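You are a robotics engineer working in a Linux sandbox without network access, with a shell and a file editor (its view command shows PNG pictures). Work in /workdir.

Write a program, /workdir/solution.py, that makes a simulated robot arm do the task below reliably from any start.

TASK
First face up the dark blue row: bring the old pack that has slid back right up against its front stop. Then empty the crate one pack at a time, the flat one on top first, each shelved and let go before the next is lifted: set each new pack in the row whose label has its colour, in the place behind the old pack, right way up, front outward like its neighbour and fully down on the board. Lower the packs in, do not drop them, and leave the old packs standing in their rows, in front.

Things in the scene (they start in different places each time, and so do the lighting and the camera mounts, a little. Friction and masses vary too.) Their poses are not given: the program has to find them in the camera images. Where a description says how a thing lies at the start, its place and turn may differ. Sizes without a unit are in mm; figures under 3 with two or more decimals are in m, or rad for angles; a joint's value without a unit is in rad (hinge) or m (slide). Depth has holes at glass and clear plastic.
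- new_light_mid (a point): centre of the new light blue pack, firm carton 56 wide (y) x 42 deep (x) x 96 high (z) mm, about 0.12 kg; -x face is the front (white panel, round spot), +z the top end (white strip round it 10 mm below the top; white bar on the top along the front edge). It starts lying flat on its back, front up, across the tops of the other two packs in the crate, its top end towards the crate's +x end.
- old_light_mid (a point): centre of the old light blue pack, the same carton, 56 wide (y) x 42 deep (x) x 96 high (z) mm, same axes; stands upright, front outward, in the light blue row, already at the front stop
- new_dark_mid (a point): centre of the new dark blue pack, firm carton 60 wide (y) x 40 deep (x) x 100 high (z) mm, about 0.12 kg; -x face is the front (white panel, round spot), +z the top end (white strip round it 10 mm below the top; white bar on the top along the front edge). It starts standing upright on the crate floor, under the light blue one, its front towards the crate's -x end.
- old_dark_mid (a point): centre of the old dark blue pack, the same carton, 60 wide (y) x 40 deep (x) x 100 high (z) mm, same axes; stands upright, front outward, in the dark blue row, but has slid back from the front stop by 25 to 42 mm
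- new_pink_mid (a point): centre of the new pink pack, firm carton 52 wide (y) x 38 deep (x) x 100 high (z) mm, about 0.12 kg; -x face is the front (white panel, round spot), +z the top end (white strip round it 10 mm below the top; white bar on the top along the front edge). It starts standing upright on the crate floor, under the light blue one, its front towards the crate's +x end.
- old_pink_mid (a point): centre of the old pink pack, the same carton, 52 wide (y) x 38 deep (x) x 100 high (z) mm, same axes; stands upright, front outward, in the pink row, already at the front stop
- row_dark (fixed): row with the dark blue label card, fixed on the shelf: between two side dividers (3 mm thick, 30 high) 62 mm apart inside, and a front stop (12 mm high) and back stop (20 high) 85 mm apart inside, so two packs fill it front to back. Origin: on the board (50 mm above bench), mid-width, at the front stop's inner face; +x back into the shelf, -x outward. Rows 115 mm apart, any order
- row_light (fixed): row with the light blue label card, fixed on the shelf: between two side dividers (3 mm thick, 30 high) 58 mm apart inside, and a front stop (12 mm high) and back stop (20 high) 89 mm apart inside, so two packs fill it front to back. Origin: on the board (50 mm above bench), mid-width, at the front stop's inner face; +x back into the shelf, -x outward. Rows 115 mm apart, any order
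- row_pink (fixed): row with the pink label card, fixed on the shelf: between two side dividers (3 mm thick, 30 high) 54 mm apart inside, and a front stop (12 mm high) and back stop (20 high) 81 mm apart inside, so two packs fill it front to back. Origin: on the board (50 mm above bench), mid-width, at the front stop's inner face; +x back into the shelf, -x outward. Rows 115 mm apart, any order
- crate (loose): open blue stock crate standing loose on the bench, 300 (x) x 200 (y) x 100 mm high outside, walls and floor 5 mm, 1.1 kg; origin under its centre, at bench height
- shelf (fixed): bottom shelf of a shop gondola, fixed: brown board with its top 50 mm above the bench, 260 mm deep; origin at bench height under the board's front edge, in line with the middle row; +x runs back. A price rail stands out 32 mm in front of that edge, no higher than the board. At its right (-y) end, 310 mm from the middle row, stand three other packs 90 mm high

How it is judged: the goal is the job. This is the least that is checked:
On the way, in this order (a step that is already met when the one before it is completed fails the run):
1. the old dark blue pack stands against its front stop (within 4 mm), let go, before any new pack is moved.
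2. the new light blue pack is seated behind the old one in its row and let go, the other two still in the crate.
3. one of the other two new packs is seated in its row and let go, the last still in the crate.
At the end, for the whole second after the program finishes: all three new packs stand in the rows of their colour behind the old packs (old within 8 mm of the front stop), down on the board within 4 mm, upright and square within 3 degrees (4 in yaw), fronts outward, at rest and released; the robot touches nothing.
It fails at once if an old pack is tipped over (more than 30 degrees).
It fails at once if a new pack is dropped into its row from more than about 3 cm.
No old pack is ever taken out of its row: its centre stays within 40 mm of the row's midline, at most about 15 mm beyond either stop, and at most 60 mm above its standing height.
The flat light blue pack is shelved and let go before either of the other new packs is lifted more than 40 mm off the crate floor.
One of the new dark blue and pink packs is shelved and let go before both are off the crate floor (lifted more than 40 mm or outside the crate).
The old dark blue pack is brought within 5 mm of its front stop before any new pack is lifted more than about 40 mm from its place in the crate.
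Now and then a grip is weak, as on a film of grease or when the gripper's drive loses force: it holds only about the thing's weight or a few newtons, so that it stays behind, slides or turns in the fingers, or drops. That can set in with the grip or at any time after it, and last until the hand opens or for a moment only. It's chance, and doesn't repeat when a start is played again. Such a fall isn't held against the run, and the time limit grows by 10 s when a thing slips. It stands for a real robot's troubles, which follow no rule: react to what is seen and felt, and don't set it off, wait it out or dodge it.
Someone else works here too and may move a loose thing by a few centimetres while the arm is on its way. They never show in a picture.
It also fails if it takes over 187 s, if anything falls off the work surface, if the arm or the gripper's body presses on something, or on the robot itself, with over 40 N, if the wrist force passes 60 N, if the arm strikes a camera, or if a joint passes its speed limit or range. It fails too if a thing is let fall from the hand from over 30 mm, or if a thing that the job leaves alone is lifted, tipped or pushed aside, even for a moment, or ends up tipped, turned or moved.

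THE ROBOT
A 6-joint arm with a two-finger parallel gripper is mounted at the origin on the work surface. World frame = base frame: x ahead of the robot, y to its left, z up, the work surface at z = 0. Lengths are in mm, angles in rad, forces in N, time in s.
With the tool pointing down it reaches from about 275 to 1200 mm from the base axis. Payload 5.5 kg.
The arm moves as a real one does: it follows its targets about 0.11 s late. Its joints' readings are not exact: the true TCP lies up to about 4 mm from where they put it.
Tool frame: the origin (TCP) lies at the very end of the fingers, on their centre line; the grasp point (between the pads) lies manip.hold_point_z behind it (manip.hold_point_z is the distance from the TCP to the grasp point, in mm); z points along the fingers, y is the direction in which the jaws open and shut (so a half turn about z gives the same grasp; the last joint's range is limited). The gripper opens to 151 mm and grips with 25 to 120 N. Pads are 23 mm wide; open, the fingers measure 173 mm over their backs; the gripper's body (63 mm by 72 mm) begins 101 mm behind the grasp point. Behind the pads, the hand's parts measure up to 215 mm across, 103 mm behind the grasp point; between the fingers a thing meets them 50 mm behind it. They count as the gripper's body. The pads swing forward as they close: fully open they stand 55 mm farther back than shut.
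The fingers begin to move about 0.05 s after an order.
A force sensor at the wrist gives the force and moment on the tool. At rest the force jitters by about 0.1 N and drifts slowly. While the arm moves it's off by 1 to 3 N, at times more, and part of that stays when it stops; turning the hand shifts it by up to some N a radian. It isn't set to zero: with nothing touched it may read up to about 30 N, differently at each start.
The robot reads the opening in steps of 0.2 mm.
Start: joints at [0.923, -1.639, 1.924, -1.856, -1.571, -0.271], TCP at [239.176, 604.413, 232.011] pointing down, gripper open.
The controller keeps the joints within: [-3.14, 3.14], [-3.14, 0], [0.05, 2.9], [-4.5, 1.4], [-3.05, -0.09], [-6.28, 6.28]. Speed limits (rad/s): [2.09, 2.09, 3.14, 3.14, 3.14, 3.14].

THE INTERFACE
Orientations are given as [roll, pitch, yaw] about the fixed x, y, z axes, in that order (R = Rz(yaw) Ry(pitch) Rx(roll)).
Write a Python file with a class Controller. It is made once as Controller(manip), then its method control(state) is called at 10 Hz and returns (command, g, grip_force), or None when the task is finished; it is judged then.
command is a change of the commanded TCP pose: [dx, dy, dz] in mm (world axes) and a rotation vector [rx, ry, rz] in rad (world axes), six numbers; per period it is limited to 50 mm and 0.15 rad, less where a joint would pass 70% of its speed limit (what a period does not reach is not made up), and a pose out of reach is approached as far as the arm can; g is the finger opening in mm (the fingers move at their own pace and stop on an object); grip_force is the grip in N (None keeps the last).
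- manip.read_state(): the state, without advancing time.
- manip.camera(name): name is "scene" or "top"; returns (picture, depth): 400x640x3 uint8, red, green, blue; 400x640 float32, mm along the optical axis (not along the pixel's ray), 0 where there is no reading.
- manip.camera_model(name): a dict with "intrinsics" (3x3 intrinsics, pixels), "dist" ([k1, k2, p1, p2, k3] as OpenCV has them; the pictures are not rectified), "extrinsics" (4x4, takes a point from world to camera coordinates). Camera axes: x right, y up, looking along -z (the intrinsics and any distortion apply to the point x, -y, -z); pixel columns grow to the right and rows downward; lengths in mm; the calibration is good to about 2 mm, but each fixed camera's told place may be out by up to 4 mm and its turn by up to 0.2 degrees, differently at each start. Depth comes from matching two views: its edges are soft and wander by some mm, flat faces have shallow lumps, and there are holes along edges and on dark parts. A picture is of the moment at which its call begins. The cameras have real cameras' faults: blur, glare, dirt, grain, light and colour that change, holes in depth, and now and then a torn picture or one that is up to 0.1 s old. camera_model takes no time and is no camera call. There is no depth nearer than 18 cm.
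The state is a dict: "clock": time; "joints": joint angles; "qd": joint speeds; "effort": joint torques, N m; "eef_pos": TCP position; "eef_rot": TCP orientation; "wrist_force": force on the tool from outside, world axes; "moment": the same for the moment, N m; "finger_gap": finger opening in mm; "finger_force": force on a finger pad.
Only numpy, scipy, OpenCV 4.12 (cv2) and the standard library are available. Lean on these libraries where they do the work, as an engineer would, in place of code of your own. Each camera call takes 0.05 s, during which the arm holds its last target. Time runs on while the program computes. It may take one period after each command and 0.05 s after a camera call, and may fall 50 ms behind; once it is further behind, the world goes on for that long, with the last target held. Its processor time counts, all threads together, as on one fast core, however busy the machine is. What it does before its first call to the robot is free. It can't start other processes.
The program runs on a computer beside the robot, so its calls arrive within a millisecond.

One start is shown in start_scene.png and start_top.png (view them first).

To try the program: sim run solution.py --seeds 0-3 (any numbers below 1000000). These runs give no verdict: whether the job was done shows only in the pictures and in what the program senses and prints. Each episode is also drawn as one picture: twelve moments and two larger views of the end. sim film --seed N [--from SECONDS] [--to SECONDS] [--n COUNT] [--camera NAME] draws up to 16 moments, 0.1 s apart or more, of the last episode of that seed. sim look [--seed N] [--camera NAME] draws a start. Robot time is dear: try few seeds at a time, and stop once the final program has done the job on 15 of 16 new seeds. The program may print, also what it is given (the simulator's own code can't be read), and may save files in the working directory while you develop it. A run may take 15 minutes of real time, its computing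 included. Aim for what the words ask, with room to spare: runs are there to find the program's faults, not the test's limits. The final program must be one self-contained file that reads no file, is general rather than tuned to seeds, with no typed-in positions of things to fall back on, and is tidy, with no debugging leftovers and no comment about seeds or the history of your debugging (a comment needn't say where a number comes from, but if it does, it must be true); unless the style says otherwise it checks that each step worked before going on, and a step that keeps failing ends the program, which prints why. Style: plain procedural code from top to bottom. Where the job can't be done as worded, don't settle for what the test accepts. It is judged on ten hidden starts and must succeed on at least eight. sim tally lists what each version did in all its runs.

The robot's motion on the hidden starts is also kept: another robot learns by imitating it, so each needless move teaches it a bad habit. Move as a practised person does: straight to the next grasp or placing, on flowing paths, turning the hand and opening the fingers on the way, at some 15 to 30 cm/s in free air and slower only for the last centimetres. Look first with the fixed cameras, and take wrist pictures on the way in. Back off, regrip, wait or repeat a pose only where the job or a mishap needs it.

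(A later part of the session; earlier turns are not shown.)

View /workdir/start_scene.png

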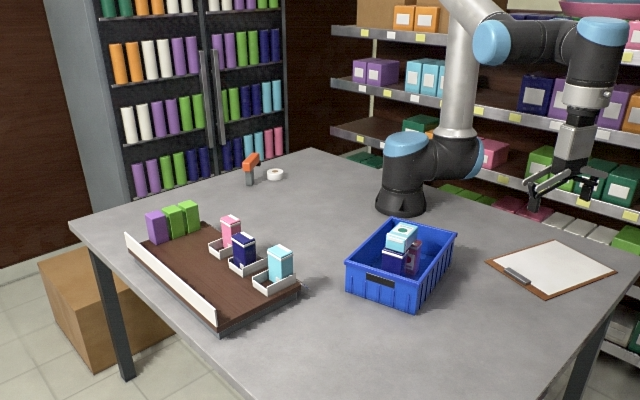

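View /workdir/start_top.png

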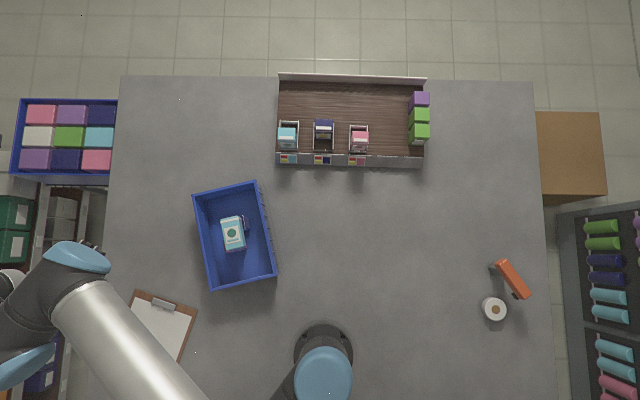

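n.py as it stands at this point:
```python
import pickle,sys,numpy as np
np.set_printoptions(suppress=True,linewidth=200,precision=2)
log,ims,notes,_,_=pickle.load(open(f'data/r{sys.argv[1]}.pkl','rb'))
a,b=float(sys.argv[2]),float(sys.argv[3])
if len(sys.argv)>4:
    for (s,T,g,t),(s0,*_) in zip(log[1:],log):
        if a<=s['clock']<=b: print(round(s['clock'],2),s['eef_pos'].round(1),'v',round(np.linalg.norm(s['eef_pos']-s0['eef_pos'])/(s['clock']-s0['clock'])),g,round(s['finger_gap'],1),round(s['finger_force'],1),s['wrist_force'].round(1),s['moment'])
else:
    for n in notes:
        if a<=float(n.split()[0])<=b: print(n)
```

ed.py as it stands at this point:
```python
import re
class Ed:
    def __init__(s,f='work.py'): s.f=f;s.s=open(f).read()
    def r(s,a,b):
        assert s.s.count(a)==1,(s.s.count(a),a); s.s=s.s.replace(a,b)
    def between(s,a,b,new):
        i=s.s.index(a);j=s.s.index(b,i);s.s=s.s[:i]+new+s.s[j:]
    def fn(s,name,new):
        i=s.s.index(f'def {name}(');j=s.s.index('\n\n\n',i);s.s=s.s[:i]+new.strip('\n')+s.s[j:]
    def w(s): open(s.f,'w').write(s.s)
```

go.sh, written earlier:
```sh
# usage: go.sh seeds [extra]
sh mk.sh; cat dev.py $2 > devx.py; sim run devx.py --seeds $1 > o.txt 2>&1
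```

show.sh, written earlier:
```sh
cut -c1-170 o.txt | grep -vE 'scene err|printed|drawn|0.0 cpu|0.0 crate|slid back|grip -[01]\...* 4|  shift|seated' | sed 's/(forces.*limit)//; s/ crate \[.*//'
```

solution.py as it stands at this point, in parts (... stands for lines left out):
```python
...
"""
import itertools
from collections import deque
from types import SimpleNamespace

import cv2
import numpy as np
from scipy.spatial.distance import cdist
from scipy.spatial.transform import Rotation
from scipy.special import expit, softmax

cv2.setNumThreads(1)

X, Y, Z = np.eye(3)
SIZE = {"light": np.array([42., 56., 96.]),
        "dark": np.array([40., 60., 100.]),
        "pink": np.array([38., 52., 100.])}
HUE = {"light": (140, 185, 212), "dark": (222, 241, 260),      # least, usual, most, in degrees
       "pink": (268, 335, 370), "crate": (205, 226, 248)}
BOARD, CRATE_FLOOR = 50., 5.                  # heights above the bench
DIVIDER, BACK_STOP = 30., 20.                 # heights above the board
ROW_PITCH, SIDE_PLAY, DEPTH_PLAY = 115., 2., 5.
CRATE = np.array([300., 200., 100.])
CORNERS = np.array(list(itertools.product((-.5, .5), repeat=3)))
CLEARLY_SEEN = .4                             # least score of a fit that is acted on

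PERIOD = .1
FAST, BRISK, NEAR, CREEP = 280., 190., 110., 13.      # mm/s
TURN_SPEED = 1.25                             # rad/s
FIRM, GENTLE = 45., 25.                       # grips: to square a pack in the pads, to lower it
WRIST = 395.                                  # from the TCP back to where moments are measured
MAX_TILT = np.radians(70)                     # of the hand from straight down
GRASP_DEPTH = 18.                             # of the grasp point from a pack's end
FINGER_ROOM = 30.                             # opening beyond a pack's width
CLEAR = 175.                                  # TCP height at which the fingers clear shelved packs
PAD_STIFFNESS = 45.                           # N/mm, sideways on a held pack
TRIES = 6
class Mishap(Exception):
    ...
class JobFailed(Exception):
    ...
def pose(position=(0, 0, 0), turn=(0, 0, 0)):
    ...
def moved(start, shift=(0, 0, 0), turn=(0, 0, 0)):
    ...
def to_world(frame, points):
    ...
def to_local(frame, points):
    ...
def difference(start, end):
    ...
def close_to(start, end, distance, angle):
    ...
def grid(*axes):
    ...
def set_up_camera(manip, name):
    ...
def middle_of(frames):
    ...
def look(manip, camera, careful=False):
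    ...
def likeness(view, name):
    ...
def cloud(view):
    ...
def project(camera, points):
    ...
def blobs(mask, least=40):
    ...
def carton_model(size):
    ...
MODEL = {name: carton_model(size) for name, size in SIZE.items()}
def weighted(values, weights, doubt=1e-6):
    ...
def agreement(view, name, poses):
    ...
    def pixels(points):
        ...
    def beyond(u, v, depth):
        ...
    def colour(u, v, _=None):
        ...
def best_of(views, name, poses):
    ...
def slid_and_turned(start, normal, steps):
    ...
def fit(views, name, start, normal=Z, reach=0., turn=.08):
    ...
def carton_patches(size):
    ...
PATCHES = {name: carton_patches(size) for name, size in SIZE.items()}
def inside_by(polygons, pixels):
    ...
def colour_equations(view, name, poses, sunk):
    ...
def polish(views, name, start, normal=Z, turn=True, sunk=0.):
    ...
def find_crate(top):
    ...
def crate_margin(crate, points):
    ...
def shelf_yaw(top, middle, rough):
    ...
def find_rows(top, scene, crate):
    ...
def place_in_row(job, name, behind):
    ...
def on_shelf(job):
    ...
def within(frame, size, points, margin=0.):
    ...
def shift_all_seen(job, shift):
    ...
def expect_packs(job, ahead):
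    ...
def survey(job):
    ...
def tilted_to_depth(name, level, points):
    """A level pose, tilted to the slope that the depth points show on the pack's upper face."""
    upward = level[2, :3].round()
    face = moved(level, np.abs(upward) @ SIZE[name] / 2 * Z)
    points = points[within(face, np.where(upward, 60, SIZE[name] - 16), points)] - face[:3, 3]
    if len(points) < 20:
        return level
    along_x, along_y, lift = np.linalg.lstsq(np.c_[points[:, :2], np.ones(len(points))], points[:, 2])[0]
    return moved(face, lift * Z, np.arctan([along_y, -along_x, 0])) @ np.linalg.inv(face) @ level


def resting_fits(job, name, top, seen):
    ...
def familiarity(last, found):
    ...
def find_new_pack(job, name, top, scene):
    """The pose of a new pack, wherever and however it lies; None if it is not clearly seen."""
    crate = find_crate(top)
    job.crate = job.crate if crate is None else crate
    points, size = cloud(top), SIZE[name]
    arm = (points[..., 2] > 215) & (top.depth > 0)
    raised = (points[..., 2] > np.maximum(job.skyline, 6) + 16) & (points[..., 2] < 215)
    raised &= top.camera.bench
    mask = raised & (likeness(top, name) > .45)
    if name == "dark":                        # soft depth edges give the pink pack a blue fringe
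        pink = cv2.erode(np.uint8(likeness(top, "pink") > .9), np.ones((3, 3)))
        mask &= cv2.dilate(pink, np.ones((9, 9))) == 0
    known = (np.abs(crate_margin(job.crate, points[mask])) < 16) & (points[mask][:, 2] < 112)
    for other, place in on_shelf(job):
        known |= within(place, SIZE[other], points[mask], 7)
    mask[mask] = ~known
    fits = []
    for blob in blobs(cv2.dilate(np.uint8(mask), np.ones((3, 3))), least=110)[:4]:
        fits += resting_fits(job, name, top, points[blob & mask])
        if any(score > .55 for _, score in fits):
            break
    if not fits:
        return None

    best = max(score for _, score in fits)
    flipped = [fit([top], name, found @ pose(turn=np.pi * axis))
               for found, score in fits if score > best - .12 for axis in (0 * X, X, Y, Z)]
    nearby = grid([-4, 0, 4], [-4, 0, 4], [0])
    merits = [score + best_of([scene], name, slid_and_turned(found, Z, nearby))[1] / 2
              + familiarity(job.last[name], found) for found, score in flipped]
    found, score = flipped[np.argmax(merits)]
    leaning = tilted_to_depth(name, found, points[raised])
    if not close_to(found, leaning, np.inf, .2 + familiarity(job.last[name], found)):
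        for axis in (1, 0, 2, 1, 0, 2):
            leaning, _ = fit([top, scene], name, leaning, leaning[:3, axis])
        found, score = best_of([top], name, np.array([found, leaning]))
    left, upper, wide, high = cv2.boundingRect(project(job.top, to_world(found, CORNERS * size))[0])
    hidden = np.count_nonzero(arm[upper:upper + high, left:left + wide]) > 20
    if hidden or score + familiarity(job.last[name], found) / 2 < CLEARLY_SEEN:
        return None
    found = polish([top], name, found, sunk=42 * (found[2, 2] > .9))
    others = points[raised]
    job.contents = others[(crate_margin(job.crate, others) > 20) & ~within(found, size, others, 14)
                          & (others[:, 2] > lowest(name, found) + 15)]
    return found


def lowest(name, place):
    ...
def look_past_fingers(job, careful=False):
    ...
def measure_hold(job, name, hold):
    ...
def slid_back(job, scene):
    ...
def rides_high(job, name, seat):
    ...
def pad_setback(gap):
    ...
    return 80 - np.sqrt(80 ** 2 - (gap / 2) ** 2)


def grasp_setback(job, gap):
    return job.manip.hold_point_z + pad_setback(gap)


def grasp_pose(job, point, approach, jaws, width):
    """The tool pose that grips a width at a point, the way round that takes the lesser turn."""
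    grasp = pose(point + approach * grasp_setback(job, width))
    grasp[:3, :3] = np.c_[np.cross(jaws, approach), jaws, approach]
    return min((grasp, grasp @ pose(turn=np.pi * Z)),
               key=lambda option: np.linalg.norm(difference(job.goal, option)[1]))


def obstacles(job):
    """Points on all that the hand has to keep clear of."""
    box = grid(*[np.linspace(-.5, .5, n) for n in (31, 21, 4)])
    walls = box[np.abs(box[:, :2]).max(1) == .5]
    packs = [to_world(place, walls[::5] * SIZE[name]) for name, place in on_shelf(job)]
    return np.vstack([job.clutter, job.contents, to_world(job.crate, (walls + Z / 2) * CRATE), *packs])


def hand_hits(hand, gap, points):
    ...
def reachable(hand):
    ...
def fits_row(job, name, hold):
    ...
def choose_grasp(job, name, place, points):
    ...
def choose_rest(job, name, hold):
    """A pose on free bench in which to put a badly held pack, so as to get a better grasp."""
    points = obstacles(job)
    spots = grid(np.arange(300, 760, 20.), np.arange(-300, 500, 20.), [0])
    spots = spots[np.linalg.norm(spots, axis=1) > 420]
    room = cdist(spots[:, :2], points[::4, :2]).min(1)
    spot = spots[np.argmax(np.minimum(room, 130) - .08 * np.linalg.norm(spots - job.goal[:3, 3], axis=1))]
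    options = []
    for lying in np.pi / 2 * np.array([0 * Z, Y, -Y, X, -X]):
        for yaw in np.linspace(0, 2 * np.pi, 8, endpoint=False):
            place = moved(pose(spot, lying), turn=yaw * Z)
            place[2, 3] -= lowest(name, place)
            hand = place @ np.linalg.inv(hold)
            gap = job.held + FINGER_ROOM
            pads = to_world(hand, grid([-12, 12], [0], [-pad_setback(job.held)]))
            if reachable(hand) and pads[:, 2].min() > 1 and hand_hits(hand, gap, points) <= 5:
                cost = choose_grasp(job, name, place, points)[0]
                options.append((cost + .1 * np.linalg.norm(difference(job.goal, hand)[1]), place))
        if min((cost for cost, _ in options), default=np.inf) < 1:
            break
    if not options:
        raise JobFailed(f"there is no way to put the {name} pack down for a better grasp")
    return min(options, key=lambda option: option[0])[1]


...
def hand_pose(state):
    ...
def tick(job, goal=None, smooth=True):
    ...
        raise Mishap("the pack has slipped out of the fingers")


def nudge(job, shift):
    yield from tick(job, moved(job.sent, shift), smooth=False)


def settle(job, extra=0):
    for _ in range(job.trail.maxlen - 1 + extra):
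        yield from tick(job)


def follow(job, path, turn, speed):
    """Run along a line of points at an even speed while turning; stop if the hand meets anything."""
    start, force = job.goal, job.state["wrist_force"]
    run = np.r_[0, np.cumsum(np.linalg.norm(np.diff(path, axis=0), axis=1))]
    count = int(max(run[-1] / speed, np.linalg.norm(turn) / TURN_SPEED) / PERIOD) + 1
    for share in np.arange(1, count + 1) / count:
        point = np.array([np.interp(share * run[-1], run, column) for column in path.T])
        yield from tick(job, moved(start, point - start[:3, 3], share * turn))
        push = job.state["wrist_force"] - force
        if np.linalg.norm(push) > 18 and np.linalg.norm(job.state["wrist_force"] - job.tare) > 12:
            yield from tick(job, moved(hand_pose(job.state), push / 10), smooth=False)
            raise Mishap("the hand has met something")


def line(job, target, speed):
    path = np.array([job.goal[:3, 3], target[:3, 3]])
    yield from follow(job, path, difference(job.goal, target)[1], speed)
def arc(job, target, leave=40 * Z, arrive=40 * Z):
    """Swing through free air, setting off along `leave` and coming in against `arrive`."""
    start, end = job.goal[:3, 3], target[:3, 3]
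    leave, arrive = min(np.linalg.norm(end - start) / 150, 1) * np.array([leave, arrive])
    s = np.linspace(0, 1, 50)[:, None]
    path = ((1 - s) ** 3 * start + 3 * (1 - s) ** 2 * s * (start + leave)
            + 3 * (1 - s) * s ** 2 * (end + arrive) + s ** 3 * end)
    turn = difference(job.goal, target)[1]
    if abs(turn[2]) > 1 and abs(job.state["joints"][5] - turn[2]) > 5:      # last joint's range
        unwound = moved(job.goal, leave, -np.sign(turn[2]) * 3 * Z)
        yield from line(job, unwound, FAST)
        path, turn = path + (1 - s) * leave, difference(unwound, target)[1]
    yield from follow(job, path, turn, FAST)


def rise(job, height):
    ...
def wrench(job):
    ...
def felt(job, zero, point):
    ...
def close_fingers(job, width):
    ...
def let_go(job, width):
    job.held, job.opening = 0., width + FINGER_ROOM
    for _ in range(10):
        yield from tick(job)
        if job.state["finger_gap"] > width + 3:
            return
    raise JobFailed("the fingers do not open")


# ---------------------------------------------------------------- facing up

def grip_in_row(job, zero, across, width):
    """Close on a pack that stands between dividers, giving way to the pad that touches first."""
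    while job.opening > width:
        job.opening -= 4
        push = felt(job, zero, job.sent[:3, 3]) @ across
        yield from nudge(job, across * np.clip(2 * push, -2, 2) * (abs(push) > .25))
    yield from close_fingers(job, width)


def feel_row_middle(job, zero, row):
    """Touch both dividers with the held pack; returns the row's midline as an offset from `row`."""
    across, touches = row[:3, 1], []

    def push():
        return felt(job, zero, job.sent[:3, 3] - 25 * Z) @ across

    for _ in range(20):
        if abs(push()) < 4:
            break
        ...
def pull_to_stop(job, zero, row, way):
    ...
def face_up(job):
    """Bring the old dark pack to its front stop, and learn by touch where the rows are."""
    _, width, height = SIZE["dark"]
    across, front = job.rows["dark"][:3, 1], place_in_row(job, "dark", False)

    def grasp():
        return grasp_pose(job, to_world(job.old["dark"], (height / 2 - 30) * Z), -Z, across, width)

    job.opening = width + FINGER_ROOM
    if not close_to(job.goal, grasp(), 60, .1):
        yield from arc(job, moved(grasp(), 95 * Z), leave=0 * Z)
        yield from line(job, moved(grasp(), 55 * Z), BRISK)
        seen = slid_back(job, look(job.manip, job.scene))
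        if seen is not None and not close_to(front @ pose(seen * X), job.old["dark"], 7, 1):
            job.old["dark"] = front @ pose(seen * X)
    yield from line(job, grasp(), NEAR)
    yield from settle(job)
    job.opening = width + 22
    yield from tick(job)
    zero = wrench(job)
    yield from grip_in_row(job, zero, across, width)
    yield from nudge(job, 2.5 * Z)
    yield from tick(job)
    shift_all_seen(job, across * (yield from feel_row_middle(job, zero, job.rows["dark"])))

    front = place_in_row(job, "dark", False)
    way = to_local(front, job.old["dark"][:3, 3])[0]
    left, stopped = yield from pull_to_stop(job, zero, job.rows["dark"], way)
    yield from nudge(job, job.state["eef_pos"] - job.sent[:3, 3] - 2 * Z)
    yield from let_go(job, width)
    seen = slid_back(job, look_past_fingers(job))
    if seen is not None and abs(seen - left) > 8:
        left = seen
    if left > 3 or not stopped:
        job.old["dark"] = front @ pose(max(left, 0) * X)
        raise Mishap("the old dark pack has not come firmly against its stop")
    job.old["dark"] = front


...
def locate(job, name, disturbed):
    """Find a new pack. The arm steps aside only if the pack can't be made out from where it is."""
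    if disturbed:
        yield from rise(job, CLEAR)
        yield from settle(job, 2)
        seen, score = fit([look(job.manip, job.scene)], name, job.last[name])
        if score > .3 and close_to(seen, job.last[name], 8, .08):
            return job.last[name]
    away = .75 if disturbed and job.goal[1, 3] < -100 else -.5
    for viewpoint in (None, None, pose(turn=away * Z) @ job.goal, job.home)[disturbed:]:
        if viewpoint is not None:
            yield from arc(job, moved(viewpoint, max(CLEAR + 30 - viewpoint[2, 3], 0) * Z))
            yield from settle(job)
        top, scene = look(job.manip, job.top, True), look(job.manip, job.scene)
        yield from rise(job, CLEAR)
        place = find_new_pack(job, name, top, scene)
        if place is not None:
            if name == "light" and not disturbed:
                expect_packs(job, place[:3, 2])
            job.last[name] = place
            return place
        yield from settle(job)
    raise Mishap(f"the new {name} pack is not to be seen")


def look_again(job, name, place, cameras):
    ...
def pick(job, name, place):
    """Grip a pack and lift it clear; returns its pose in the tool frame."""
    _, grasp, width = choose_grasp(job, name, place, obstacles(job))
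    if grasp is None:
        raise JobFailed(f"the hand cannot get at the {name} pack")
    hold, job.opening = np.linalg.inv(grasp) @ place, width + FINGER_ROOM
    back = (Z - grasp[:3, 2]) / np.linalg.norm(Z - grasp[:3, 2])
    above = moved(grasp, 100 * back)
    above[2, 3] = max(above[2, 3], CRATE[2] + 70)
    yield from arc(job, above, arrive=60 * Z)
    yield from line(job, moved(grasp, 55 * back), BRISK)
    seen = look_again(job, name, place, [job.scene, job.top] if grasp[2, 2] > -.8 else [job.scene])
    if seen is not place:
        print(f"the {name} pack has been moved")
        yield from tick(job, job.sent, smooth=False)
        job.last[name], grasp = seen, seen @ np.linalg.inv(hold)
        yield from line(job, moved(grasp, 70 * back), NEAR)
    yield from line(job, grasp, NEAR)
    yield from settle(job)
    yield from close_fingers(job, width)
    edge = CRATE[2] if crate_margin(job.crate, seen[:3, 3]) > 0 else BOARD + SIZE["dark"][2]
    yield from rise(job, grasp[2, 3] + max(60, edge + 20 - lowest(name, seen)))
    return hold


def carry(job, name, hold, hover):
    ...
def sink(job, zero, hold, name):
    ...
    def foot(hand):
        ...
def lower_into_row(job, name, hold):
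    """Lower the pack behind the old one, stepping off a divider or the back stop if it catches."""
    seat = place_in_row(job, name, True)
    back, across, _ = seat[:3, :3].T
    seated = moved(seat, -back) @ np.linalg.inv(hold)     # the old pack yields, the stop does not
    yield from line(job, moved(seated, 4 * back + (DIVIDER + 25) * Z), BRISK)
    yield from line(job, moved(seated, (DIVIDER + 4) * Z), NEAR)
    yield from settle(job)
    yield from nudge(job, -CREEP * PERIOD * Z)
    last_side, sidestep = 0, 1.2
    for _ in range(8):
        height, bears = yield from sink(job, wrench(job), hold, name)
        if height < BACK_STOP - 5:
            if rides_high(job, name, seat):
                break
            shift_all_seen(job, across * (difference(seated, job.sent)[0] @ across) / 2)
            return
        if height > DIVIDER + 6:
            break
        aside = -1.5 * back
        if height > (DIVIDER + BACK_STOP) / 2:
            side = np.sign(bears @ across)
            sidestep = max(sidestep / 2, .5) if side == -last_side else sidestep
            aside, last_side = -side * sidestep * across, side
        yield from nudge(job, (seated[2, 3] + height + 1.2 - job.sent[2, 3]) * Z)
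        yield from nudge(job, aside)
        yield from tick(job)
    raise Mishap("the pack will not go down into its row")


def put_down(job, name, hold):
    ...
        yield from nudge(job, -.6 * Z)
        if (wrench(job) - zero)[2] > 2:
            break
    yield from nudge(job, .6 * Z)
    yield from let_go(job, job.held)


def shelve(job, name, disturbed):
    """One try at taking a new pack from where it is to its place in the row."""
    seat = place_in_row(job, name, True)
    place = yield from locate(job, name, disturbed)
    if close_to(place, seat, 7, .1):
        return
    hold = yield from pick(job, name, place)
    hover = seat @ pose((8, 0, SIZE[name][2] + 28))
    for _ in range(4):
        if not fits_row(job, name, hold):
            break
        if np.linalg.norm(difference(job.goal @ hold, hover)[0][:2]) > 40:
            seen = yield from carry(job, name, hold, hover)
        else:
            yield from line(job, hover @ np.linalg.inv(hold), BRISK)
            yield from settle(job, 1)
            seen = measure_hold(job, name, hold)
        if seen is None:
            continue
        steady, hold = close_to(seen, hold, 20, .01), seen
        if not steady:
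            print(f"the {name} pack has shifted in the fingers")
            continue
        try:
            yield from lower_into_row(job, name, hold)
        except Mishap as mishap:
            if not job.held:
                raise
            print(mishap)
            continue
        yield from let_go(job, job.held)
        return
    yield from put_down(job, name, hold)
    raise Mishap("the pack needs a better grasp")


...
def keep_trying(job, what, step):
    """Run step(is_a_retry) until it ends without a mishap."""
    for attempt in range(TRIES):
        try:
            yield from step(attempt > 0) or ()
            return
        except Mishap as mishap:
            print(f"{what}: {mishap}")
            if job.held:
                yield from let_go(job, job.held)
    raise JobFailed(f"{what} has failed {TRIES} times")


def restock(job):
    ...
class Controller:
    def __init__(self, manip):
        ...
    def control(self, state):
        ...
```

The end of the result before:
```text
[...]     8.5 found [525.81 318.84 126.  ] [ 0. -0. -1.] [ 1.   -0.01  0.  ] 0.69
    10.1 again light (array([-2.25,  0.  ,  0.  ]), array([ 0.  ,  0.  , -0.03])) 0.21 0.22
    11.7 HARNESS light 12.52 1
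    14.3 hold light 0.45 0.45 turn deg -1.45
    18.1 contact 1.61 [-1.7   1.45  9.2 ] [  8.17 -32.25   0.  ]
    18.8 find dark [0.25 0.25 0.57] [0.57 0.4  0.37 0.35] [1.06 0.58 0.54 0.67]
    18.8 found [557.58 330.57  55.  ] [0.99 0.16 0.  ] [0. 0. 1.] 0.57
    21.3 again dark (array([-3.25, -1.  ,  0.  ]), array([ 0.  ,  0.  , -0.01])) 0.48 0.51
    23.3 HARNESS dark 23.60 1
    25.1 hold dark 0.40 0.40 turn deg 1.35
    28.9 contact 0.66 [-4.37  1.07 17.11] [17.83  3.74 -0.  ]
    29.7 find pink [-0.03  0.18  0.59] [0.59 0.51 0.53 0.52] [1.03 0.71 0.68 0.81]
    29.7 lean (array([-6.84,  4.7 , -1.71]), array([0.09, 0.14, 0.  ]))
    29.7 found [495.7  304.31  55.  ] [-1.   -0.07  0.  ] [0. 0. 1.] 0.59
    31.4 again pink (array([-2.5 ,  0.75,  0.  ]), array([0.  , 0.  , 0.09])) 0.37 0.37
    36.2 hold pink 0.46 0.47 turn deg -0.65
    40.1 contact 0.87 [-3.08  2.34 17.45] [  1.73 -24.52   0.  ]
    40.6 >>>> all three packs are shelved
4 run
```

```bash
cd /workdir; cat > ends.py <<'E'
import cv2,sys,re,numpy as np
out=[]
for s,f in re.findall(r'seed (\d+) drawn, picture: (\S+)',open('o.txt').read()):
    im=cv2.imread(f);a=cv2.resize(im[850:980,710:930],None,fx=2.8,fy=2.8,interpolation=cv2.INTER_CUBIC);b=cv2.resize(im[760:942,260:440],None,fx=2,fy=2,interpolation=cv2.INTER_CUBIC)
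    out.append(cv2.putText(np.hstack([a,b]),s,(5,30),0,1,(0,255,255),2))
if len(out)%2: out.append(out[0]*0)
cv2.imwrite('e.png',np.vstack([np.hstack(out[i:i+2]) for i in range(0,len(out),2)]))
E
python3 ends.py; python3 n.py 330249 32 42 l | awk 'NR<12'; python3 - <<'E'
import pickle,numpy as np
for id in('330249','302253'):
    log=pickle.load(open(f'/workdir/data/r{id}.pkl','rb'))[0]
    f0=log[0][0]['wrist_force']
    print([(round(s['clock'],1),(s['wrist_force']-f0).round().tolist()) for s,*_ in log if np.linalg.norm(s['wrist_force']-f0)>19])
E
```

View /workdir/e.png

```text
32.09 [416.6 275.6 137.1] v 165 32.0 51.1 47.1 [-0.2 11.2  0.6] [ 0.01  0.09 -0.33]
32.19 [416.8 275.3 153.6] v 165 32.0 51.1 47.1 [-0.1 11.   1.1] [ 0.07  0.13 -0.32]
32.29 [418.1 273.1 170.2] v 168 32.0 55.7 0.0 [-0.2 12.   3. ] [ 0.11  0.13 -0.33]
32.39 [421.4 267.6 185.8] v 169 32.0 55.9 0.0 [ 0.5 11.7  2.4] [ 0.12  0.15 -0.33]
32.49 [426.9 258.1 199.4] v 175 32.0 55.9 0.0 [ 0.4 12.1  2.4] [ 0.12  0.16 -0.32]
32.59 [434.6 244.6 210.5] v 190 32.0 49.7 0.0 [ 0.5 12.4  4.3] [ 0.07  0.12 -0.3 ]
32.69 [443.7 228.7 218.7] v 201 82.0 33.7 0.0 [-0.5 11.9  3.7] [ 0.01  0.09 -0.3 ]
32.79 [452.9 212.4 224.7] v 197 82.0 38.5 0.0 [-0.7 10.5  3.5] [-0.12  0.02 -0.27]
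32.89 [460.4 199.2 228.9] v 157 82.0 54.3 0.0 [ 0.8 10.1  3.9] [-0.16  0.   -0.26]
32.99 [465.5 190.1 231.4] v 108 82.0 70.3 0.0 [-1.   9.4  3.2] [-0.17  0.   -0.24]
33.09 [468.1 185.3 232.6] v 56 82.0 82.0 0.0 [-0.  10.2  3.2] [-0.17 -0.01 -0.25]
[(4.8, [-9.0, -23.0, 22.0]), (4.9, [-6.0, -16.0, 22.0]), (5.0, [-5.0, -7.0, 24.0])]
[(5.0, [-9.0, -23.0, 20.0]), (5.1, [-8.0, -17.0, 22.0]), (5.2, [-6.0, -8.0, 22.0])]
```

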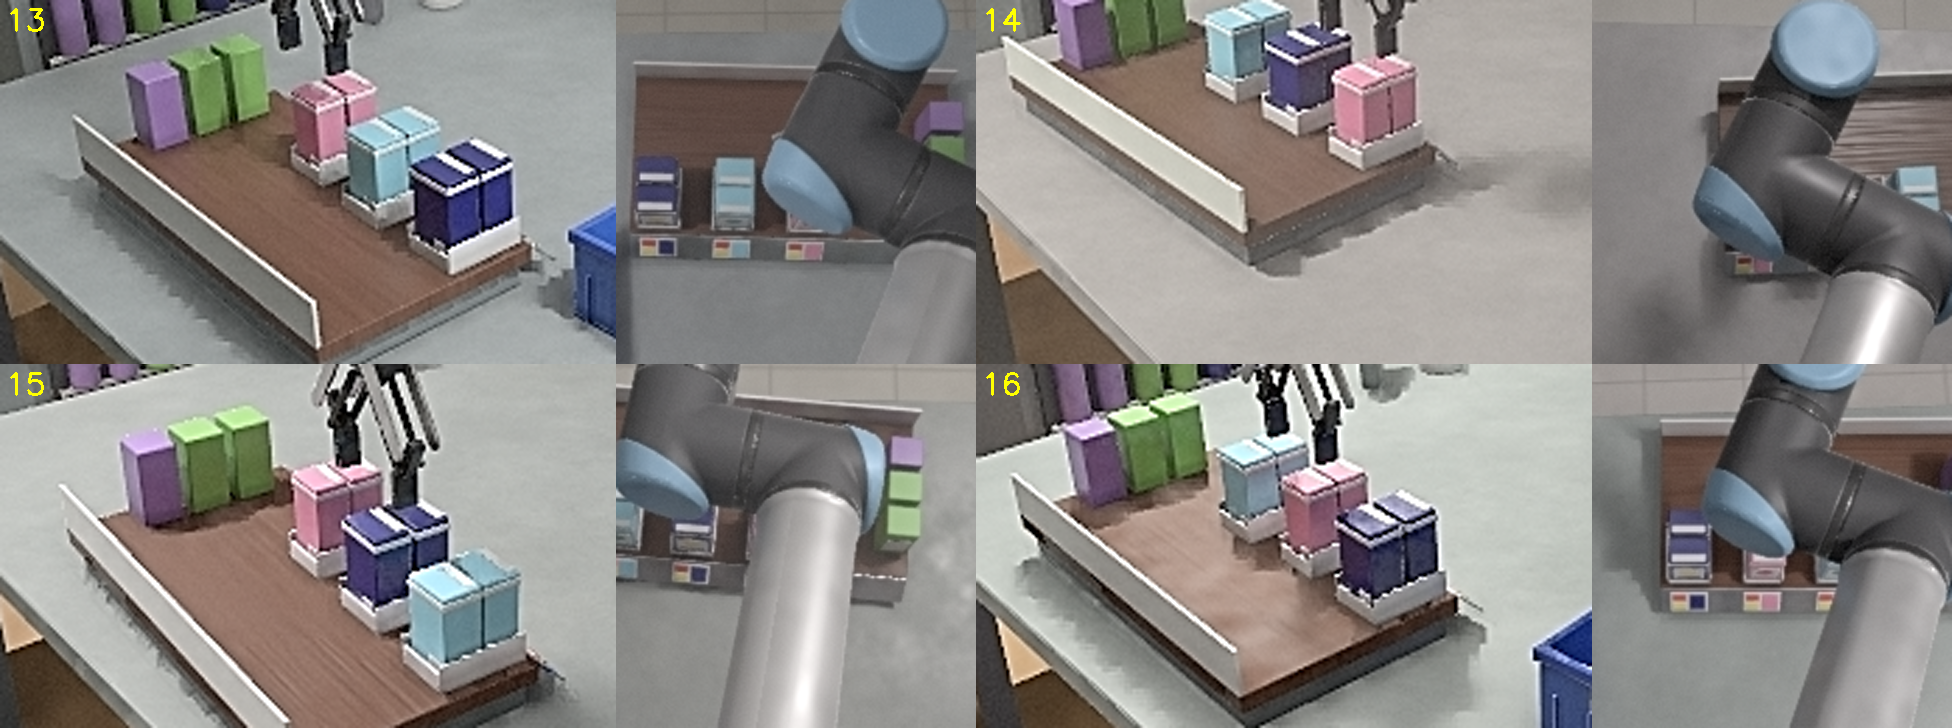

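```bash
cd /workdir; python3 n.py 330249 4 5.6 l; python3 n.py 327380 4.4 5.6 l;  python3 n.py 302253 46.5 61 l | awk 'NR%3==0' | cut -c1-60
```

```text
4.09 [660.5  82.4 103.9] v 71 90.0 90.1 0.0 [ 0.  10.9  2.4] [ 0.01  0.1  -0.32]
4.19 [660.6  82.3  99.2] v 47 82.0 90.1 0.0 [-0.  11.5  2.3] [ 0.02  0.1  -0.33]
4.29 [660.5  82.3  96.7] v 25 78.0 83.7 0.0 [ 0.1 11.   2.1] [ 0.02  0.1  -0.33]
4.39 [660.6  82.3  96.2] v 5 74.0 78.2 0.0 [ 0.3 10.9  3.1] [ 0.01  0.1  -0.33]
4.49 [660.7  82.3  96.2] v 1 70.0 74.3 0.0 [ 0.3 11.2  2.9] [ 0.02  0.1  -0.33]
4.59 [660.7  82.3  96.2] v 1 66.0 70.3 0.0 [ 0.1 11.2  3.2] [ 0.02  0.1  -0.33]
4.69 [661.2  81.1  96.8] v 14 62.0 66.4 7.3 [-5.4 -3.5 14.8] [-5.81  2.41 -0.43]
4.79 [661.6  79.5  97.6] v 19 58.0 62.6 12.1 [-10.  -13.   24.5] [-9.63  4.13 -0.49]
4.89 [661.9  77.7  98. ] v 18 40.0 59.3 42.8 [-6.9 -6.3 25.1] [-7.32  2.84 -0.53]
4.99 [662.   77.4  98. ] v 3 40.0 59.3 43.4 [-6.7  2.7 26.6] [-3.54  2.7  -0.51]
5.09 [661.7  77.4  98.1] v 3 40.0 59.3 45.9 [ 0.1  3.4 10.2] [-3.24  0.11 -0.53]
5.19 [660.9  77.4  98.5] v 9 40.0 59.3 48.0 [1.6 3.  0.3] [-3.56 -0.48 -0.53]
5.29 [660.7  77.4  98.7] v 3 40.0 59.3 48.0 [1.4 3.8 0.3] [-3.28 -0.49 -0.52]
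5.39 [660.6  77.3  98.7] v 1 40.0 59.3 48.1 [1.1 5.5 0.9] [-2.41 -0.41 -0.47]
5.49 [660.6  77.2  98.7] v 1 40.0 59.3 48.2 [0.7 7.5 1.4] [-1.59 -0.26 -0.42]
5.59 [660.6  77.1  98.7] v 1 40.0 59.3 48.3 [0.3 9.9 1.8] [-0.62 -0.04 -0.37]
4.49 [ 632.1 -221.3  138.4] v 102 90.0 90.1 0.0 [ 2.4  2.8 -0.4] [-0.04  0.03 -0.07]
4.59 [ 632.1 -221.4  129. ] v 94 90.0 90.1 0.0 [ 2.7  2.9 -0.8] [-0.03  0.03 -0.06]
4.69 [ 632.1 -221.4  119.8] v 92 90.0 90.1 0.0 [ 2.4  2.2 -1.5] [-0.04  0.03 -0.06]
4.79 [ 632.1 -221.3  111. ] v 88 90.0 90.1 0.0 [ 2.3  3.  -1.3] [-0.03  0.03 -0.08]
4.89 [ 632.  -221.3  103.9] v 70 90.0 90.1 0.0 [ 2.2  3.  -1.4] [-0.03  0.04 -0.08]
4.99 [ 632.  -221.3   99.2] v 48 82.0 90.1 0.0 [ 2.3  2.3 -1.7] [-0.03  0.03 -0.07]
5.09 [ 631.9 -221.3   96.6] v 25 78.0 83.7 0.0 [ 2.7  2.6 -1.9] [-0.04  0.01 -0.06]
5.19 [ 632.  -221.3   96.1] v 5 74.0 78.2 0.0 [ 2.7  2.3 -1.2] [-0.05  0.02 -0.07]
5.29 [ 632.1 -221.4   96.1] v 1 70.0 74.3 0.0 [ 3.   2.5 -1.3] [-0.04  0.03 -0.07]
5.39 [ 632.1 -221.4   96.1] v 0 66.0 70.3 0.0 [ 2.8  2.5 -1.1] [-0.05  0.03 -0.07]
5.49 [ 632.3 -222.    96.5] v 8 62.0 66.4 2.5 [ 2.  -3.4  2.6] [-2.24  0.38 -0.11]
5.59 [ 632.8 -223.7   97.4] v 19 58.0 62.4 5.9 [-0.4 -9.5  7.5] [-4.87  1.51 -0.15]
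46.72 [479.8  -5.5  68.9] v 6 20.0 39.0 45.6 [-1.4 -0.9  0.5
47.02 [479.8  -5.5  67.2] v 6 20.0 39.0 45.6 [-1.5 -0.9  0.4
47.32 [479.9  -5.5  65.4] v 6 20.0 39.0 45.7 [-1.5 -0.7  0.7
47.62 [480.5  -5.8  64.5] v 4 70.0 39.0 47.0 [-3.3 -0.4 10.7
47.92 [479.8  -5.5  69.3] v 44 70.0 70.0 0.0 [-1.4 -0.5  1. 
48.22 [480.   -5.5 108.9] v 173 70.0 70.0 0.0 [-1.4 -1.5  1.
48.52 [480.4  -5.5 159.3] v 142 70.0 70.0 0.0 [-1.  -1.3  2.
48.82 [480.1  -5.6 174.9] v 11 70.0 70.0 0.0 [-1.4 -1.1  1.8
49.45 [480.   -5.5 175. ] v 0 70.0 70.0 0.0 [-1.1 -1.   1.6]
49.75 [476.1 -19.8 186.3] v 118 70.0 70.0 0.0 [-0.5 -0.6  0.
50.05 [460.8 -79.2 211.4] v 252 70.0 70.0 0.0 [-2.1  0.4  1.
50.35 [ 441.1 -152.9  221.9] v 257 70.0 70.0 0.0 [-1.8 -1.3 
50.65 [ 423.6 -217.1  213.7] v 185 70.0 70.0 0.0 [-0.6 -3.1 
51.23 [ 418.6 -235.   205. ] v 0 70.0 70.0 0.0 [-0.9 -0.8  1
51.53 [ 417.1 -228.   207.9] v 64 70.0 70.0 0.0 [-0.6 -1.7  
51.83 [ 405.5 -172.2  222.5] v 258 70.0 70.0 0.0 [-0.9 -1.3 
52.13 [388.4 -91.2 232.6] v 280 70.0 70.0 0.0 [-1.7 -1.9  1.
52.43 [370.9  -9.4 239. ] v 280 70.0 70.0 0.0 [-1.6 -1.3  2.
52.73 [353.4  72.5 243.8] v 279 70.0 70.0 0.0 [-1.2 -0.5  2.
53.03 [335.9 154.4 247.4] v 280 70.0 70.0 0.0 [-1.1 -1.   2.
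53.33 [318.4 236.3 249.9] v 280 70.0 70.0 0.0 [-1.2 -2.1  1.
53.63 [300.8 318.3 251.4] v 280 70.0 70.0 0.0 [-0.7 -0.7  2.
53.93 [283.3 400.4 251.6] v 280 70.0 70.0 0.0 [-1.8  0.7  2.
54.23 [265.7 482.4 249.9] v 280 70.0 70.0 0.0 [-1.1 -1.2  1.
54.53 [248.5 562.4 242.5] v 264 70.0 70.0 0.0 [-0.9 -0.2  1.
55.03 [239.2 604.4 232. ] v 31 90.0 76.2 0.0 [-1.3 -0.8  2.2
55.33 [239.2 604.4 234.5] v 12 90.0 90.1 0.0 [-0.7 -0.2  2.7
55.63 [239.2 604.4 239.4] v 17 90.0 90.1 0.0 [-2.1 -1.4  2.2
55.93 [239.2 604.4 244.4] v 16 90.0 90.1 0.0 [-1.7 -1.5  1.9
56.23 [239.2 604.4 249.4] v 17 90.0 90.1 0.0 [-1.9 -0.4  1.5
56.53 [239.2 604.4 254.4] v 17 90.0 90.1 0.0 [-2.3 -1.7  2.7
56.83 [239.1 604.4 259.3] v 17 90.0 90.1 0.0 [-1.6 -1.6  2.7
57.13 [239.2 604.4 264.4] v 17 90.0 90.1 0.0 [-2.4 -1.8  2. 
57.43 [239.6 603.3 269.5] v 22 90.0 90.1 0.0 [-2.8 -0.9  1.6
57.73 [254.5 566.7 276.6] v 202 90.0 90.1 0.0 [-2.5 -1.   1.
58.03 [284.8 491.2 276.5] v 279 90.0 90.1 0.0 [-2.2 -2.   1.
58.33 [315.8 413.5 270.7] v 279 90.0 90.1 0.0 [-0.8 -3.   2.
58.63 [346.7 336.1 262.5] v 280 90.0 90.1 0.0 [-1.1 -3.1  2.
58.93 [377.5 258.9 252.2] v 279 90.0 90.1 0.0 [-1.6 -2.9  2.
59.23 [408.2 182.1 239.2] v 279 90.0 90.1 0.0 [-0.6 -3.1  1.
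59.53 [438.6 105.9 222.4] v 279 90.0 90.1 0.0 [-0.2 -2.4  2.
59.83 [467.   34.8 194.3] v 263 90.0 90.1 0.0 [-0.  -2.1  2.
60.18 [479.3   2.5 140.4] v 149 90.0 90.1 0.0 [ 0.4 -2.3  3.
60.48 [479.5   2.1 100.7] v 118 90.0 90.1 0.0 [-0.8 -2.2  1.
60.78 [479.5   2.1  73. ] v 88 90.0 90.1 0.0 [ 0.2 -2.1  1.3
```

```bash
cd /workdir; python3 - <<'E'
from ed import *
e=Ed()
e.fn('grip_in_row','''
def grip_in_row(job, zero, across, width):
    """Close on a pack that stands between dividers, centring on it once one pad touches."""
    while job.opening > width + 1:
        job.opening -= 3
        yield from tick(job)
        push = felt(job, zero, job.sent[:3, 3]) @ across
        if abs(push) > .4:
            off_centre = max(job.state["finger_gap"] - width, 0) / 2 + abs(push) / 10
            yield from nudge(job, np.sign(push) * off_centre * across)
            yield from tick(job)
            break
    yield from close_fingers(job, width)
''')
e.between("    along_x, along_y, lift =","    return moved(face, lift",'''    along_x, along_y, lift = least_squares(lambda p: points[:, :2] @ p[:2] + p[2] - points[:, 2],
                                           [0, 0, np.median(points[:, 2])], loss="cauchy", f_scale=2).x
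''')
e.r("from scipy.spatial.distance","from scipy.optimize import least_squares\nfrom scipy.spatial.distance")
e.r('''        found, score = best_of([top], name, np.array([found, leaning]))
''','''        if np.abs(leaning[2, :3]).max() < np.cos(.15):
            found, score = best_of([top], name, np.array([found, leaning]))
''')
e.r("job.last[name], 8, .08)","job.last[name], 8, .16)")
e.between("    return min((grasp, grasp @","\n\n\ndef obstacles",'''
    def effort(option):
        turn = difference(job.goal, option)[1]
        return np.linalg.norm(turn) + .3 * abs(last_joint(job, option, turn))

    return min((grasp, grasp @ pose(turn=np.pi * Z)), key=effort)''')
e.r("def grasp_pose(",'''def last_joint(job, target, turn):
    """Roughly where the last joint will stand when the hand has made the turn to the target."""
    (x, y, _), (to_x, to_y, _) = job.state["eef_pos"], target[:3, 3]
    return job.state["joints"][5] + np.arctan2(to_y, to_x) - np.arctan2(y, x) - turn[2]


def grasp_pose(''')
e.r('''abs(job.state["joints"][5] - turn[2]) > 5:      # last joint's range''','''abs(last_joint(job, target, turn)) > 5.6:''')
e.r("        unwound = moved(job.goal, leave, -np.sign(turn[2]) * 3 * Z)\n        yield from line(job, unwound, FAST)\n        path, turn = path + (1 - s) * leave, difference(unwound, target)[1]\n",
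"        yield from follow(job, path[:26], -np.sign(turn[2]) * 2.5 * Z, FAST)      # the long way round\n        path, turn = path[25:], difference(job.goal, target)[1]\n")
e.fn('settle','''
def settle(job, extra=0):
    """Come to rest at the goal, making up any way that the joints' speed limits have cost."""
    for _ in range(job.trail.maxlen - 2 + extra):
        yield from tick(job)
    due = job.sent
    yield from tick(job)
    if not close_to(due, hand_pose(job.state), 3, .012):
        yield from tick(job)
        yield from tick(job)
        note('RESYNC', difference(job.sent, hand_pose(job.state)))
        goal, job.sent = job.goal, hand_pose(job.state)
        yield from nudge(job, 0 * Z)
        yield from line(job, goal, NEAR)
        for _ in range(job.trail.maxlen):
            yield from tick(job)
''')
e.r("    count = int(max(run[-1] / speed, np.linalg.norm(turn) / TURN_SPEED) / PERIOD) + 1","    count = int(max(run[-1] / speed, np.linalg.norm(turn / TURN_SPEED)) / PERIOD) + 1")
e.r("TURN_SPEED = 1.25                             # rad/s","TURN_SPEED = np.array([1., 1., 1.3])          # rad/s about x, y and z")
e.r('''            if job.held:
                yield from let_go(job, job.held)
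    raise JobFailed''','''    raise JobFailed''')
e.r('''    job.opening = width + FINGER_ROOM
    if not close_to(job.goal, grasp(), 60, .1):''','''    if job.held:
        yield from nudge(job, -2 * Z)
        yield from let_go(job, width)
    job.opening = width + FINGER_ROOM
    if not close_to(job.goal, grasp(), 60, .1):''')
e.r('''; returns its pose in the tool frame."""
    _, grasp''','''."""
    _, grasp''')
e.r('''    yield from close_fingers(job, width)
    edge =''','''    yield from close_fingers(job, width)
    job.hold = hold
    edge =''')
e.r("lowest(name, seen)))\n    return hold\n","lowest(name, seen)))\n")
e.fn('shelve','''
def shelve(job, name, disturbed):
    """One try at taking a new pack from where it is to its place in the row."""
    seat = place_in_row(job, name, True)
    if not job.held:
        place = yield from locate(job, name, disturbed)
        if close_to(place, seat, 7, .1):
            return
        yield from pick(job, name, place)
    hover = seat @ pose((8, 0, SIZE[name][2] + 28))
    for _ in range(4):
        if not fits_row(job, name, job.hold):
            break
        seen = yield from carry(job, name, job.hold, hover)
        if seen is None:
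            continue
        upright, job.hold = close_to(seen, job.hold, 25, .01), seen
        if upright and fits_row(job, name, job.hold):
            if (yield from lower_into_row(job, name, job.hold)):
                yield from let_go(job, job.held)
                return
            print(f"the {name} pack will not go down into its row")
            yield from rise(job, (hover @ np.linalg.inv(job.hold))[2, 3] - 20)
        else:
            print(f"the {name} pack has shifted in the fingers")
    yield from put_down(job, name, job.hold)
    raise Mishap("the pack needs a better grasp")
''')
e.r('''@ across) / 2)
            return
''','''@ across) / 2)
            return True
''')
e.r('''    raise Mishap("the pack will not go down into its row")''','    return False')
e.r('''    """Lower the pack behind the old one, stepping off a divider or the back stop if it catches."""''','''    """Lower the pack behind the old one, stepping off a divider or the back stop if it catches.

    Returns whether it has come to stand on the board.
    """''')
e.r("held=0.,\n","held=0.,\n            hold=None,\n")
e.w()
E
cat > fake.py <<'E'

_D = Controller
_pick = pick
def pick(job, name, place):
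    first = name not in DBG.done; DBG.done.add(name)
    if first:
        a = DBG.rng.uniform(0, 6.3); sh = 32 * np.array([np.cos(a), np.sin(a), 0]); note('HARNESS moved', -sh)
        place = moved(place, sh); job.contents = job.contents + sh
    yield from _pick(job, name, place)
    if first and (name == 'light' or DBG.rng.random() < .5):
        a = DBG.rng.uniform(.3, 1.4 if name == 'light' else .5) * DBG.rng.choice([-1, 1]); note('HARNESS turn', np.degrees(a))
        job.hold = pose(-23 * Z) @ pose(turn=a * Y) @ pose(23 * Z) @ job.hold
class Controller(_D):
    def __init__(s, m):
        super().__init__(m); DBG.rng = np.random.default_rng(int(s.id)); DBG.done = set()
E
sh go.sh 17-20 fake.py; sh show.sh | grep -v ' find '
```

```text
seed 17: ran (56.25 s, 0.15 s of it while the program computed)
  peaks : {'wrist_N': 30.85, 'joint_speed': 0.57}
    0.0 id 335095
    7.1 touch [-4.2  -6.24] 2.04 59.03
    8.4 pull 34.48 -1.30 4.79 0.22
    9.3 found [437.3  333.76 126.  ] [ 0. -0. -1.] [ 1.   -0.01  0.  ] 0.89
    9.3 HARNESS moved [ 15.48 -28.01  -0.  ]
    11.9 again light (array([ 14.25, -26.25,   0.  ]), array([-0.  , -0.  ,  0.03])) -0.07 0.42
    11.9 >>>> the light pack has been moved
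    14.2 HARNESS turn -25.96
    14.2 rest [740. 340.  48.] [1. 0. 0.] [0. 0. 1.]
    16.6 hold light 0.22 0.54 turn deg 29.84
    19.3 >>>> shelving light: the pack needs a better grasp
    20.5 still there 0.47 (array([-2.25,  0.75,  0.  ]), array([0.  , 0.  , 0.03]))
    21.2 again light (array([-2.,  2.,  0.]), array([ 0.  ,  0.  , -0.01])) 0.48 0.50
    25.3 hold light 0.44 0.44 turn deg 1.69
    29.2 contact -0.17 [-6.83  1.84 25.92] [ 4.72  8.85 -0.  ]
    30.0 found [471.29 329.85  55.  ] [-1.   -0.06  0.  ] [0. 0. 1.] 0.69
    30.0 HARNESS moved [-31.93   2.1   -0.  ]
    31.7 again pink (array([-32.,   2.,   0.]), array([0.  , 0.  , 0.03])) -0.02 0.52
    31.7 >>>> the pink pack has been moved
    34.2 HARNESS turn -22.00
    37.0 hold pink 0.23 0.42 turn deg 18.38
    37.0 >>>> the pink pack has shifted in the fingers
    38.0 hold pink 0.44 0.44 turn deg -1.77
    41.9 contact 0.41 [-2.63  1.54 14.38] [ 13.77 -13.1    0.  ]
    42.6 found [406.86 327.6   55.  ] [1.   0.04 0.  ] [0. 0. 1.] 0.66
    42.6 HARNESS moved [-13.66 -28.94  -0.  ]
    44.9 again dark (array([-14.75, -27.75,   0.  ]), array([ 0.  ,  0.  , -0.02])) 0.07 0.67
    44.9 >>>> the dark pack has been moved
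    50.1 hold dark 0.46 0.48 turn deg 0.56
    54.0 contact 0.57 [-1.78  1.84 15.23] [-9.83 22.01  0.  ]
    54.5 >>>> all three packs are shelved
seed 18: ran (55.19 s, 0.14 s of it while the program computed)
  peaks : {'wrist_N': 21.2, 'joint_speed': 0.54}
    0.0 id 316033
    6.4 touch [-3.24 -5.4 ] 2.16 59.03
    7.7 pull 35.74 -1.15 3.72 0.16
    8.6 found [330.5  326.89 126.  ] [ 0.  0. -1.] [1. 0. 0.] 0.60
    8.6 HARNESS moved [  4.2  -31.72  -0.  ]
    10.8 again light (array([  3., -31.,   0.]), array([0., 0., 0.])) -0.06 0.20
    10.8 >>>> the light pack has been moved
    13.0 HARNESS turn -27.10
    13.0 rest [620. 320.  48.] [1. 0. 0.] [0. 0. 1.]
    15.5 hold light 0.19 0.56 turn deg 25.64
    18.1 >>>> shelving light: the pack needs a better grasp
    19.3 still there 0.56 (array([0.25, 1.  , 0.  ]), array([ 0.  ,  0.  , -0.01]))
    20.1 again light (array([0.75, 1.  , 0.  ]), array([ 0.  ,  0.  , -0.01])) 0.52 0.53
    23.7 hold light 0.42 0.43 turn deg -0.22
    27.7 contact -2.17 [-5.5   0.36 17.6 ] [22.94 10.47 -0.  ]
    28.5 lean (array([-7.52, -4.15, -0.24]), array([-0.08,  0.15, -0.  ]))
    28.5 found [362.38 319.38  55.  ] [ 1.   -0.02  0.  ] [0. 0. 1.] 0.65
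    28.5 HARNESS moved [ -9.18 -30.66  -0.  ]
    30.1 again dark (array([-10.  , -31.25,   0.  ]), array([ 0.  ,  0.  , -0.07])) 0.15 0.53
    30.1 >>>> the dark pack has been moved
    32.6 HARNESS turn -18.49
    34.9 hold dark 0.20 0.44 turn deg 18.95
    34.9 >>>> the dark pack has shifted in the fingers
    35.9 hold dark 0.40 0.42 turn deg -0.80
    39.7 contact 0.62 [-1.4   0.81 15.26] [11.86 21.26 -0.  ]
    40.5 lean (array([ 8.07, -6.03, -1.66]), array([-0.12, -0.16,  0.  ]))
    40.5 found [302.62 327.01  55.  ] [-0.99  0.13  0.  ] [0. 0. 1.] 0.55
    40.5 HARNESS moved [-2.38 31.91 -0.  ]
    42.7 again pink (array([-2.25, 32.  ,  0.  ]), array([ 0.  ,  0.  , -0.02])) -0.10 0.42
    42.7 >>>> the pink pack has been moved
    45.2 HARNESS turn 24.34
    48.1 hold pink 0.26 0.54 turn deg -26.85
    48.1 >>>> the pink pack has shifted in the fingers
    49.2 hold pink 0.46 0.47 turn deg 2.43
    52.9 contact 1.70 [-2.26  0.67 14.33] [20.74 -1.64  0.  ]
    53.5 >>>> all three packs are shelved
seed 19: stopped at 17.00 s: the arm or the gripper's body pressed on something with over 40 N (arm wrist1 on new_pink_c0) (17.0 s, 0.17 s of it while the program compute
  peaks : {'wrist_N': 37.01, 'joint_speed': 0.7}
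    0.0 id 328509
    6.0 touch [-5.8  -7.91] 2.12 59.03
    7.3 pull 31.07 -1.87 4.84 0.17
    8.3 found [354.93 334.51 126.  ] [ 0. -0. -1.] [ 0.96 -0.29  0.  ] 0.78
    8.3 HARNESS moved [31.55 -5.36 -0.  ]
    9.9 again light (array([31.25, -4.75,  0.  ]), array([ 0.  , -0.  ,  0.03])) 0.17 0.68
    9.9 >>>> the light pack has been moved
    12.1 HARNESS turn -72.99
    12.1 rest [640. 340.  21.] [ 0.  0. -1.] [1. 0. 0.]
    13.8 hold light 0.15 0.47 turn deg 75.90
    14.8 >>>> shelving light: the hand has met something
    14.8 rest [680. 340.  21.] [ 0.  0. -1.] [1. 0. 0.]
    15.6 hold light 0.13 0.20 turn deg -68.39
seed 20: ran (59.39 s, 0.19 s of it while the program computed)
  peaks : {'wrist_N': 23.87, 'joint_speed': 0.57}
    0.0 id 328254
    0.1
    0.1 cpu 0.25
    6.8 touch [-1.39  0.67] 2.07 59.27
    8.5 pull 24.17 -7.55 0.69 0.29
    8.7 >>>> facing up: the old dark pack has not come firmly against its stop
    11.3 touch [-0.87  1.27] 2.14 59.03
    11.8 pull 0.00 -3.60 5.24 0.32
    12.7 found [430.34 237.97 126.  ] [ 0. -0. -1.] [ 0.99 -0.11  0.  ] 0.90
    12.7 HARNESS moved [ 11.16 -29.99  -0.  ]
    14.6 again light (array([ 13.25, -31.5 ,   0.  ]), array([-0.  , -0.  ,  0.04])) -0.09 0.56
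    14.6 >>>> the light pack has been moved
    16.8 HARNESS turn -45.60
    16.8 rest [460. 480.  48.] [1. 0. 0.] [0. 0. 1.]
    19.6 hold light 0.27 0.73 turn deg 48.20
    22.4 >>>> shelving light: the pack needs a better grasp
    23.6 still there 0.61 (array([-3.25,  0.25,  0.  ]), array([ 0.  ,  0.  , -0.02]))
    24.4 again light (array([-3.  , -0.25,  0.  ]), array([ 0.  ,  0.  , -0.03])) 0.60 0.61
    29.9 hold light 0.53 0.54 turn deg -0.56
    33.7 contact 0.81 [-2.34  2.07 18.35] [-6.72 28.9   0.  ]
    34.5 found [461.02 247.48  55.  ] [ 1.   -0.09  0.  ] [0. 0. 1.] 0.63
    34.5 HARNESS moved [12.46 29.47 -0.  ]
    36.8 again dark (array([14.  , 29.25,  0.  ]), array([ 0.  ,  0.  , -0.11])) 0.05 0.61
    36.8 >>>> the dark pack has been moved
    41.4 hold dark 0.52 0.53 turn deg 0.06
    45.4 contact -0.24 [-3.94  1.71 22.77] [ 8.79 26.7  -0.  ]
    46.1 lean (array([ 7.56, -0.22, -0.42]), array([-0.  , -0.15, -0.  ]))
    46.1 found [400.03 254.69  55.  ] [-0.99  0.14  0.  ] [0. 0. 1.] 0.78
    46.1 HARNESS moved [-30.08  10.92  -0.  ]
    48.1 again pink (array([-28.  ,  12.25,   0.  ]), array([0.  , 0.  , 0.06])) -0.11 0.43
    48.1 >>>> the pink pack has been moved
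    53.4 hold pink 0.54 0.55 turn deg -1.30
    57.1 contact 1.49 [-1.31  1.98 11.62] [  7.14 -40.11   0.  ]
    57.7 >>>> all three packs are shelved
4 run
```

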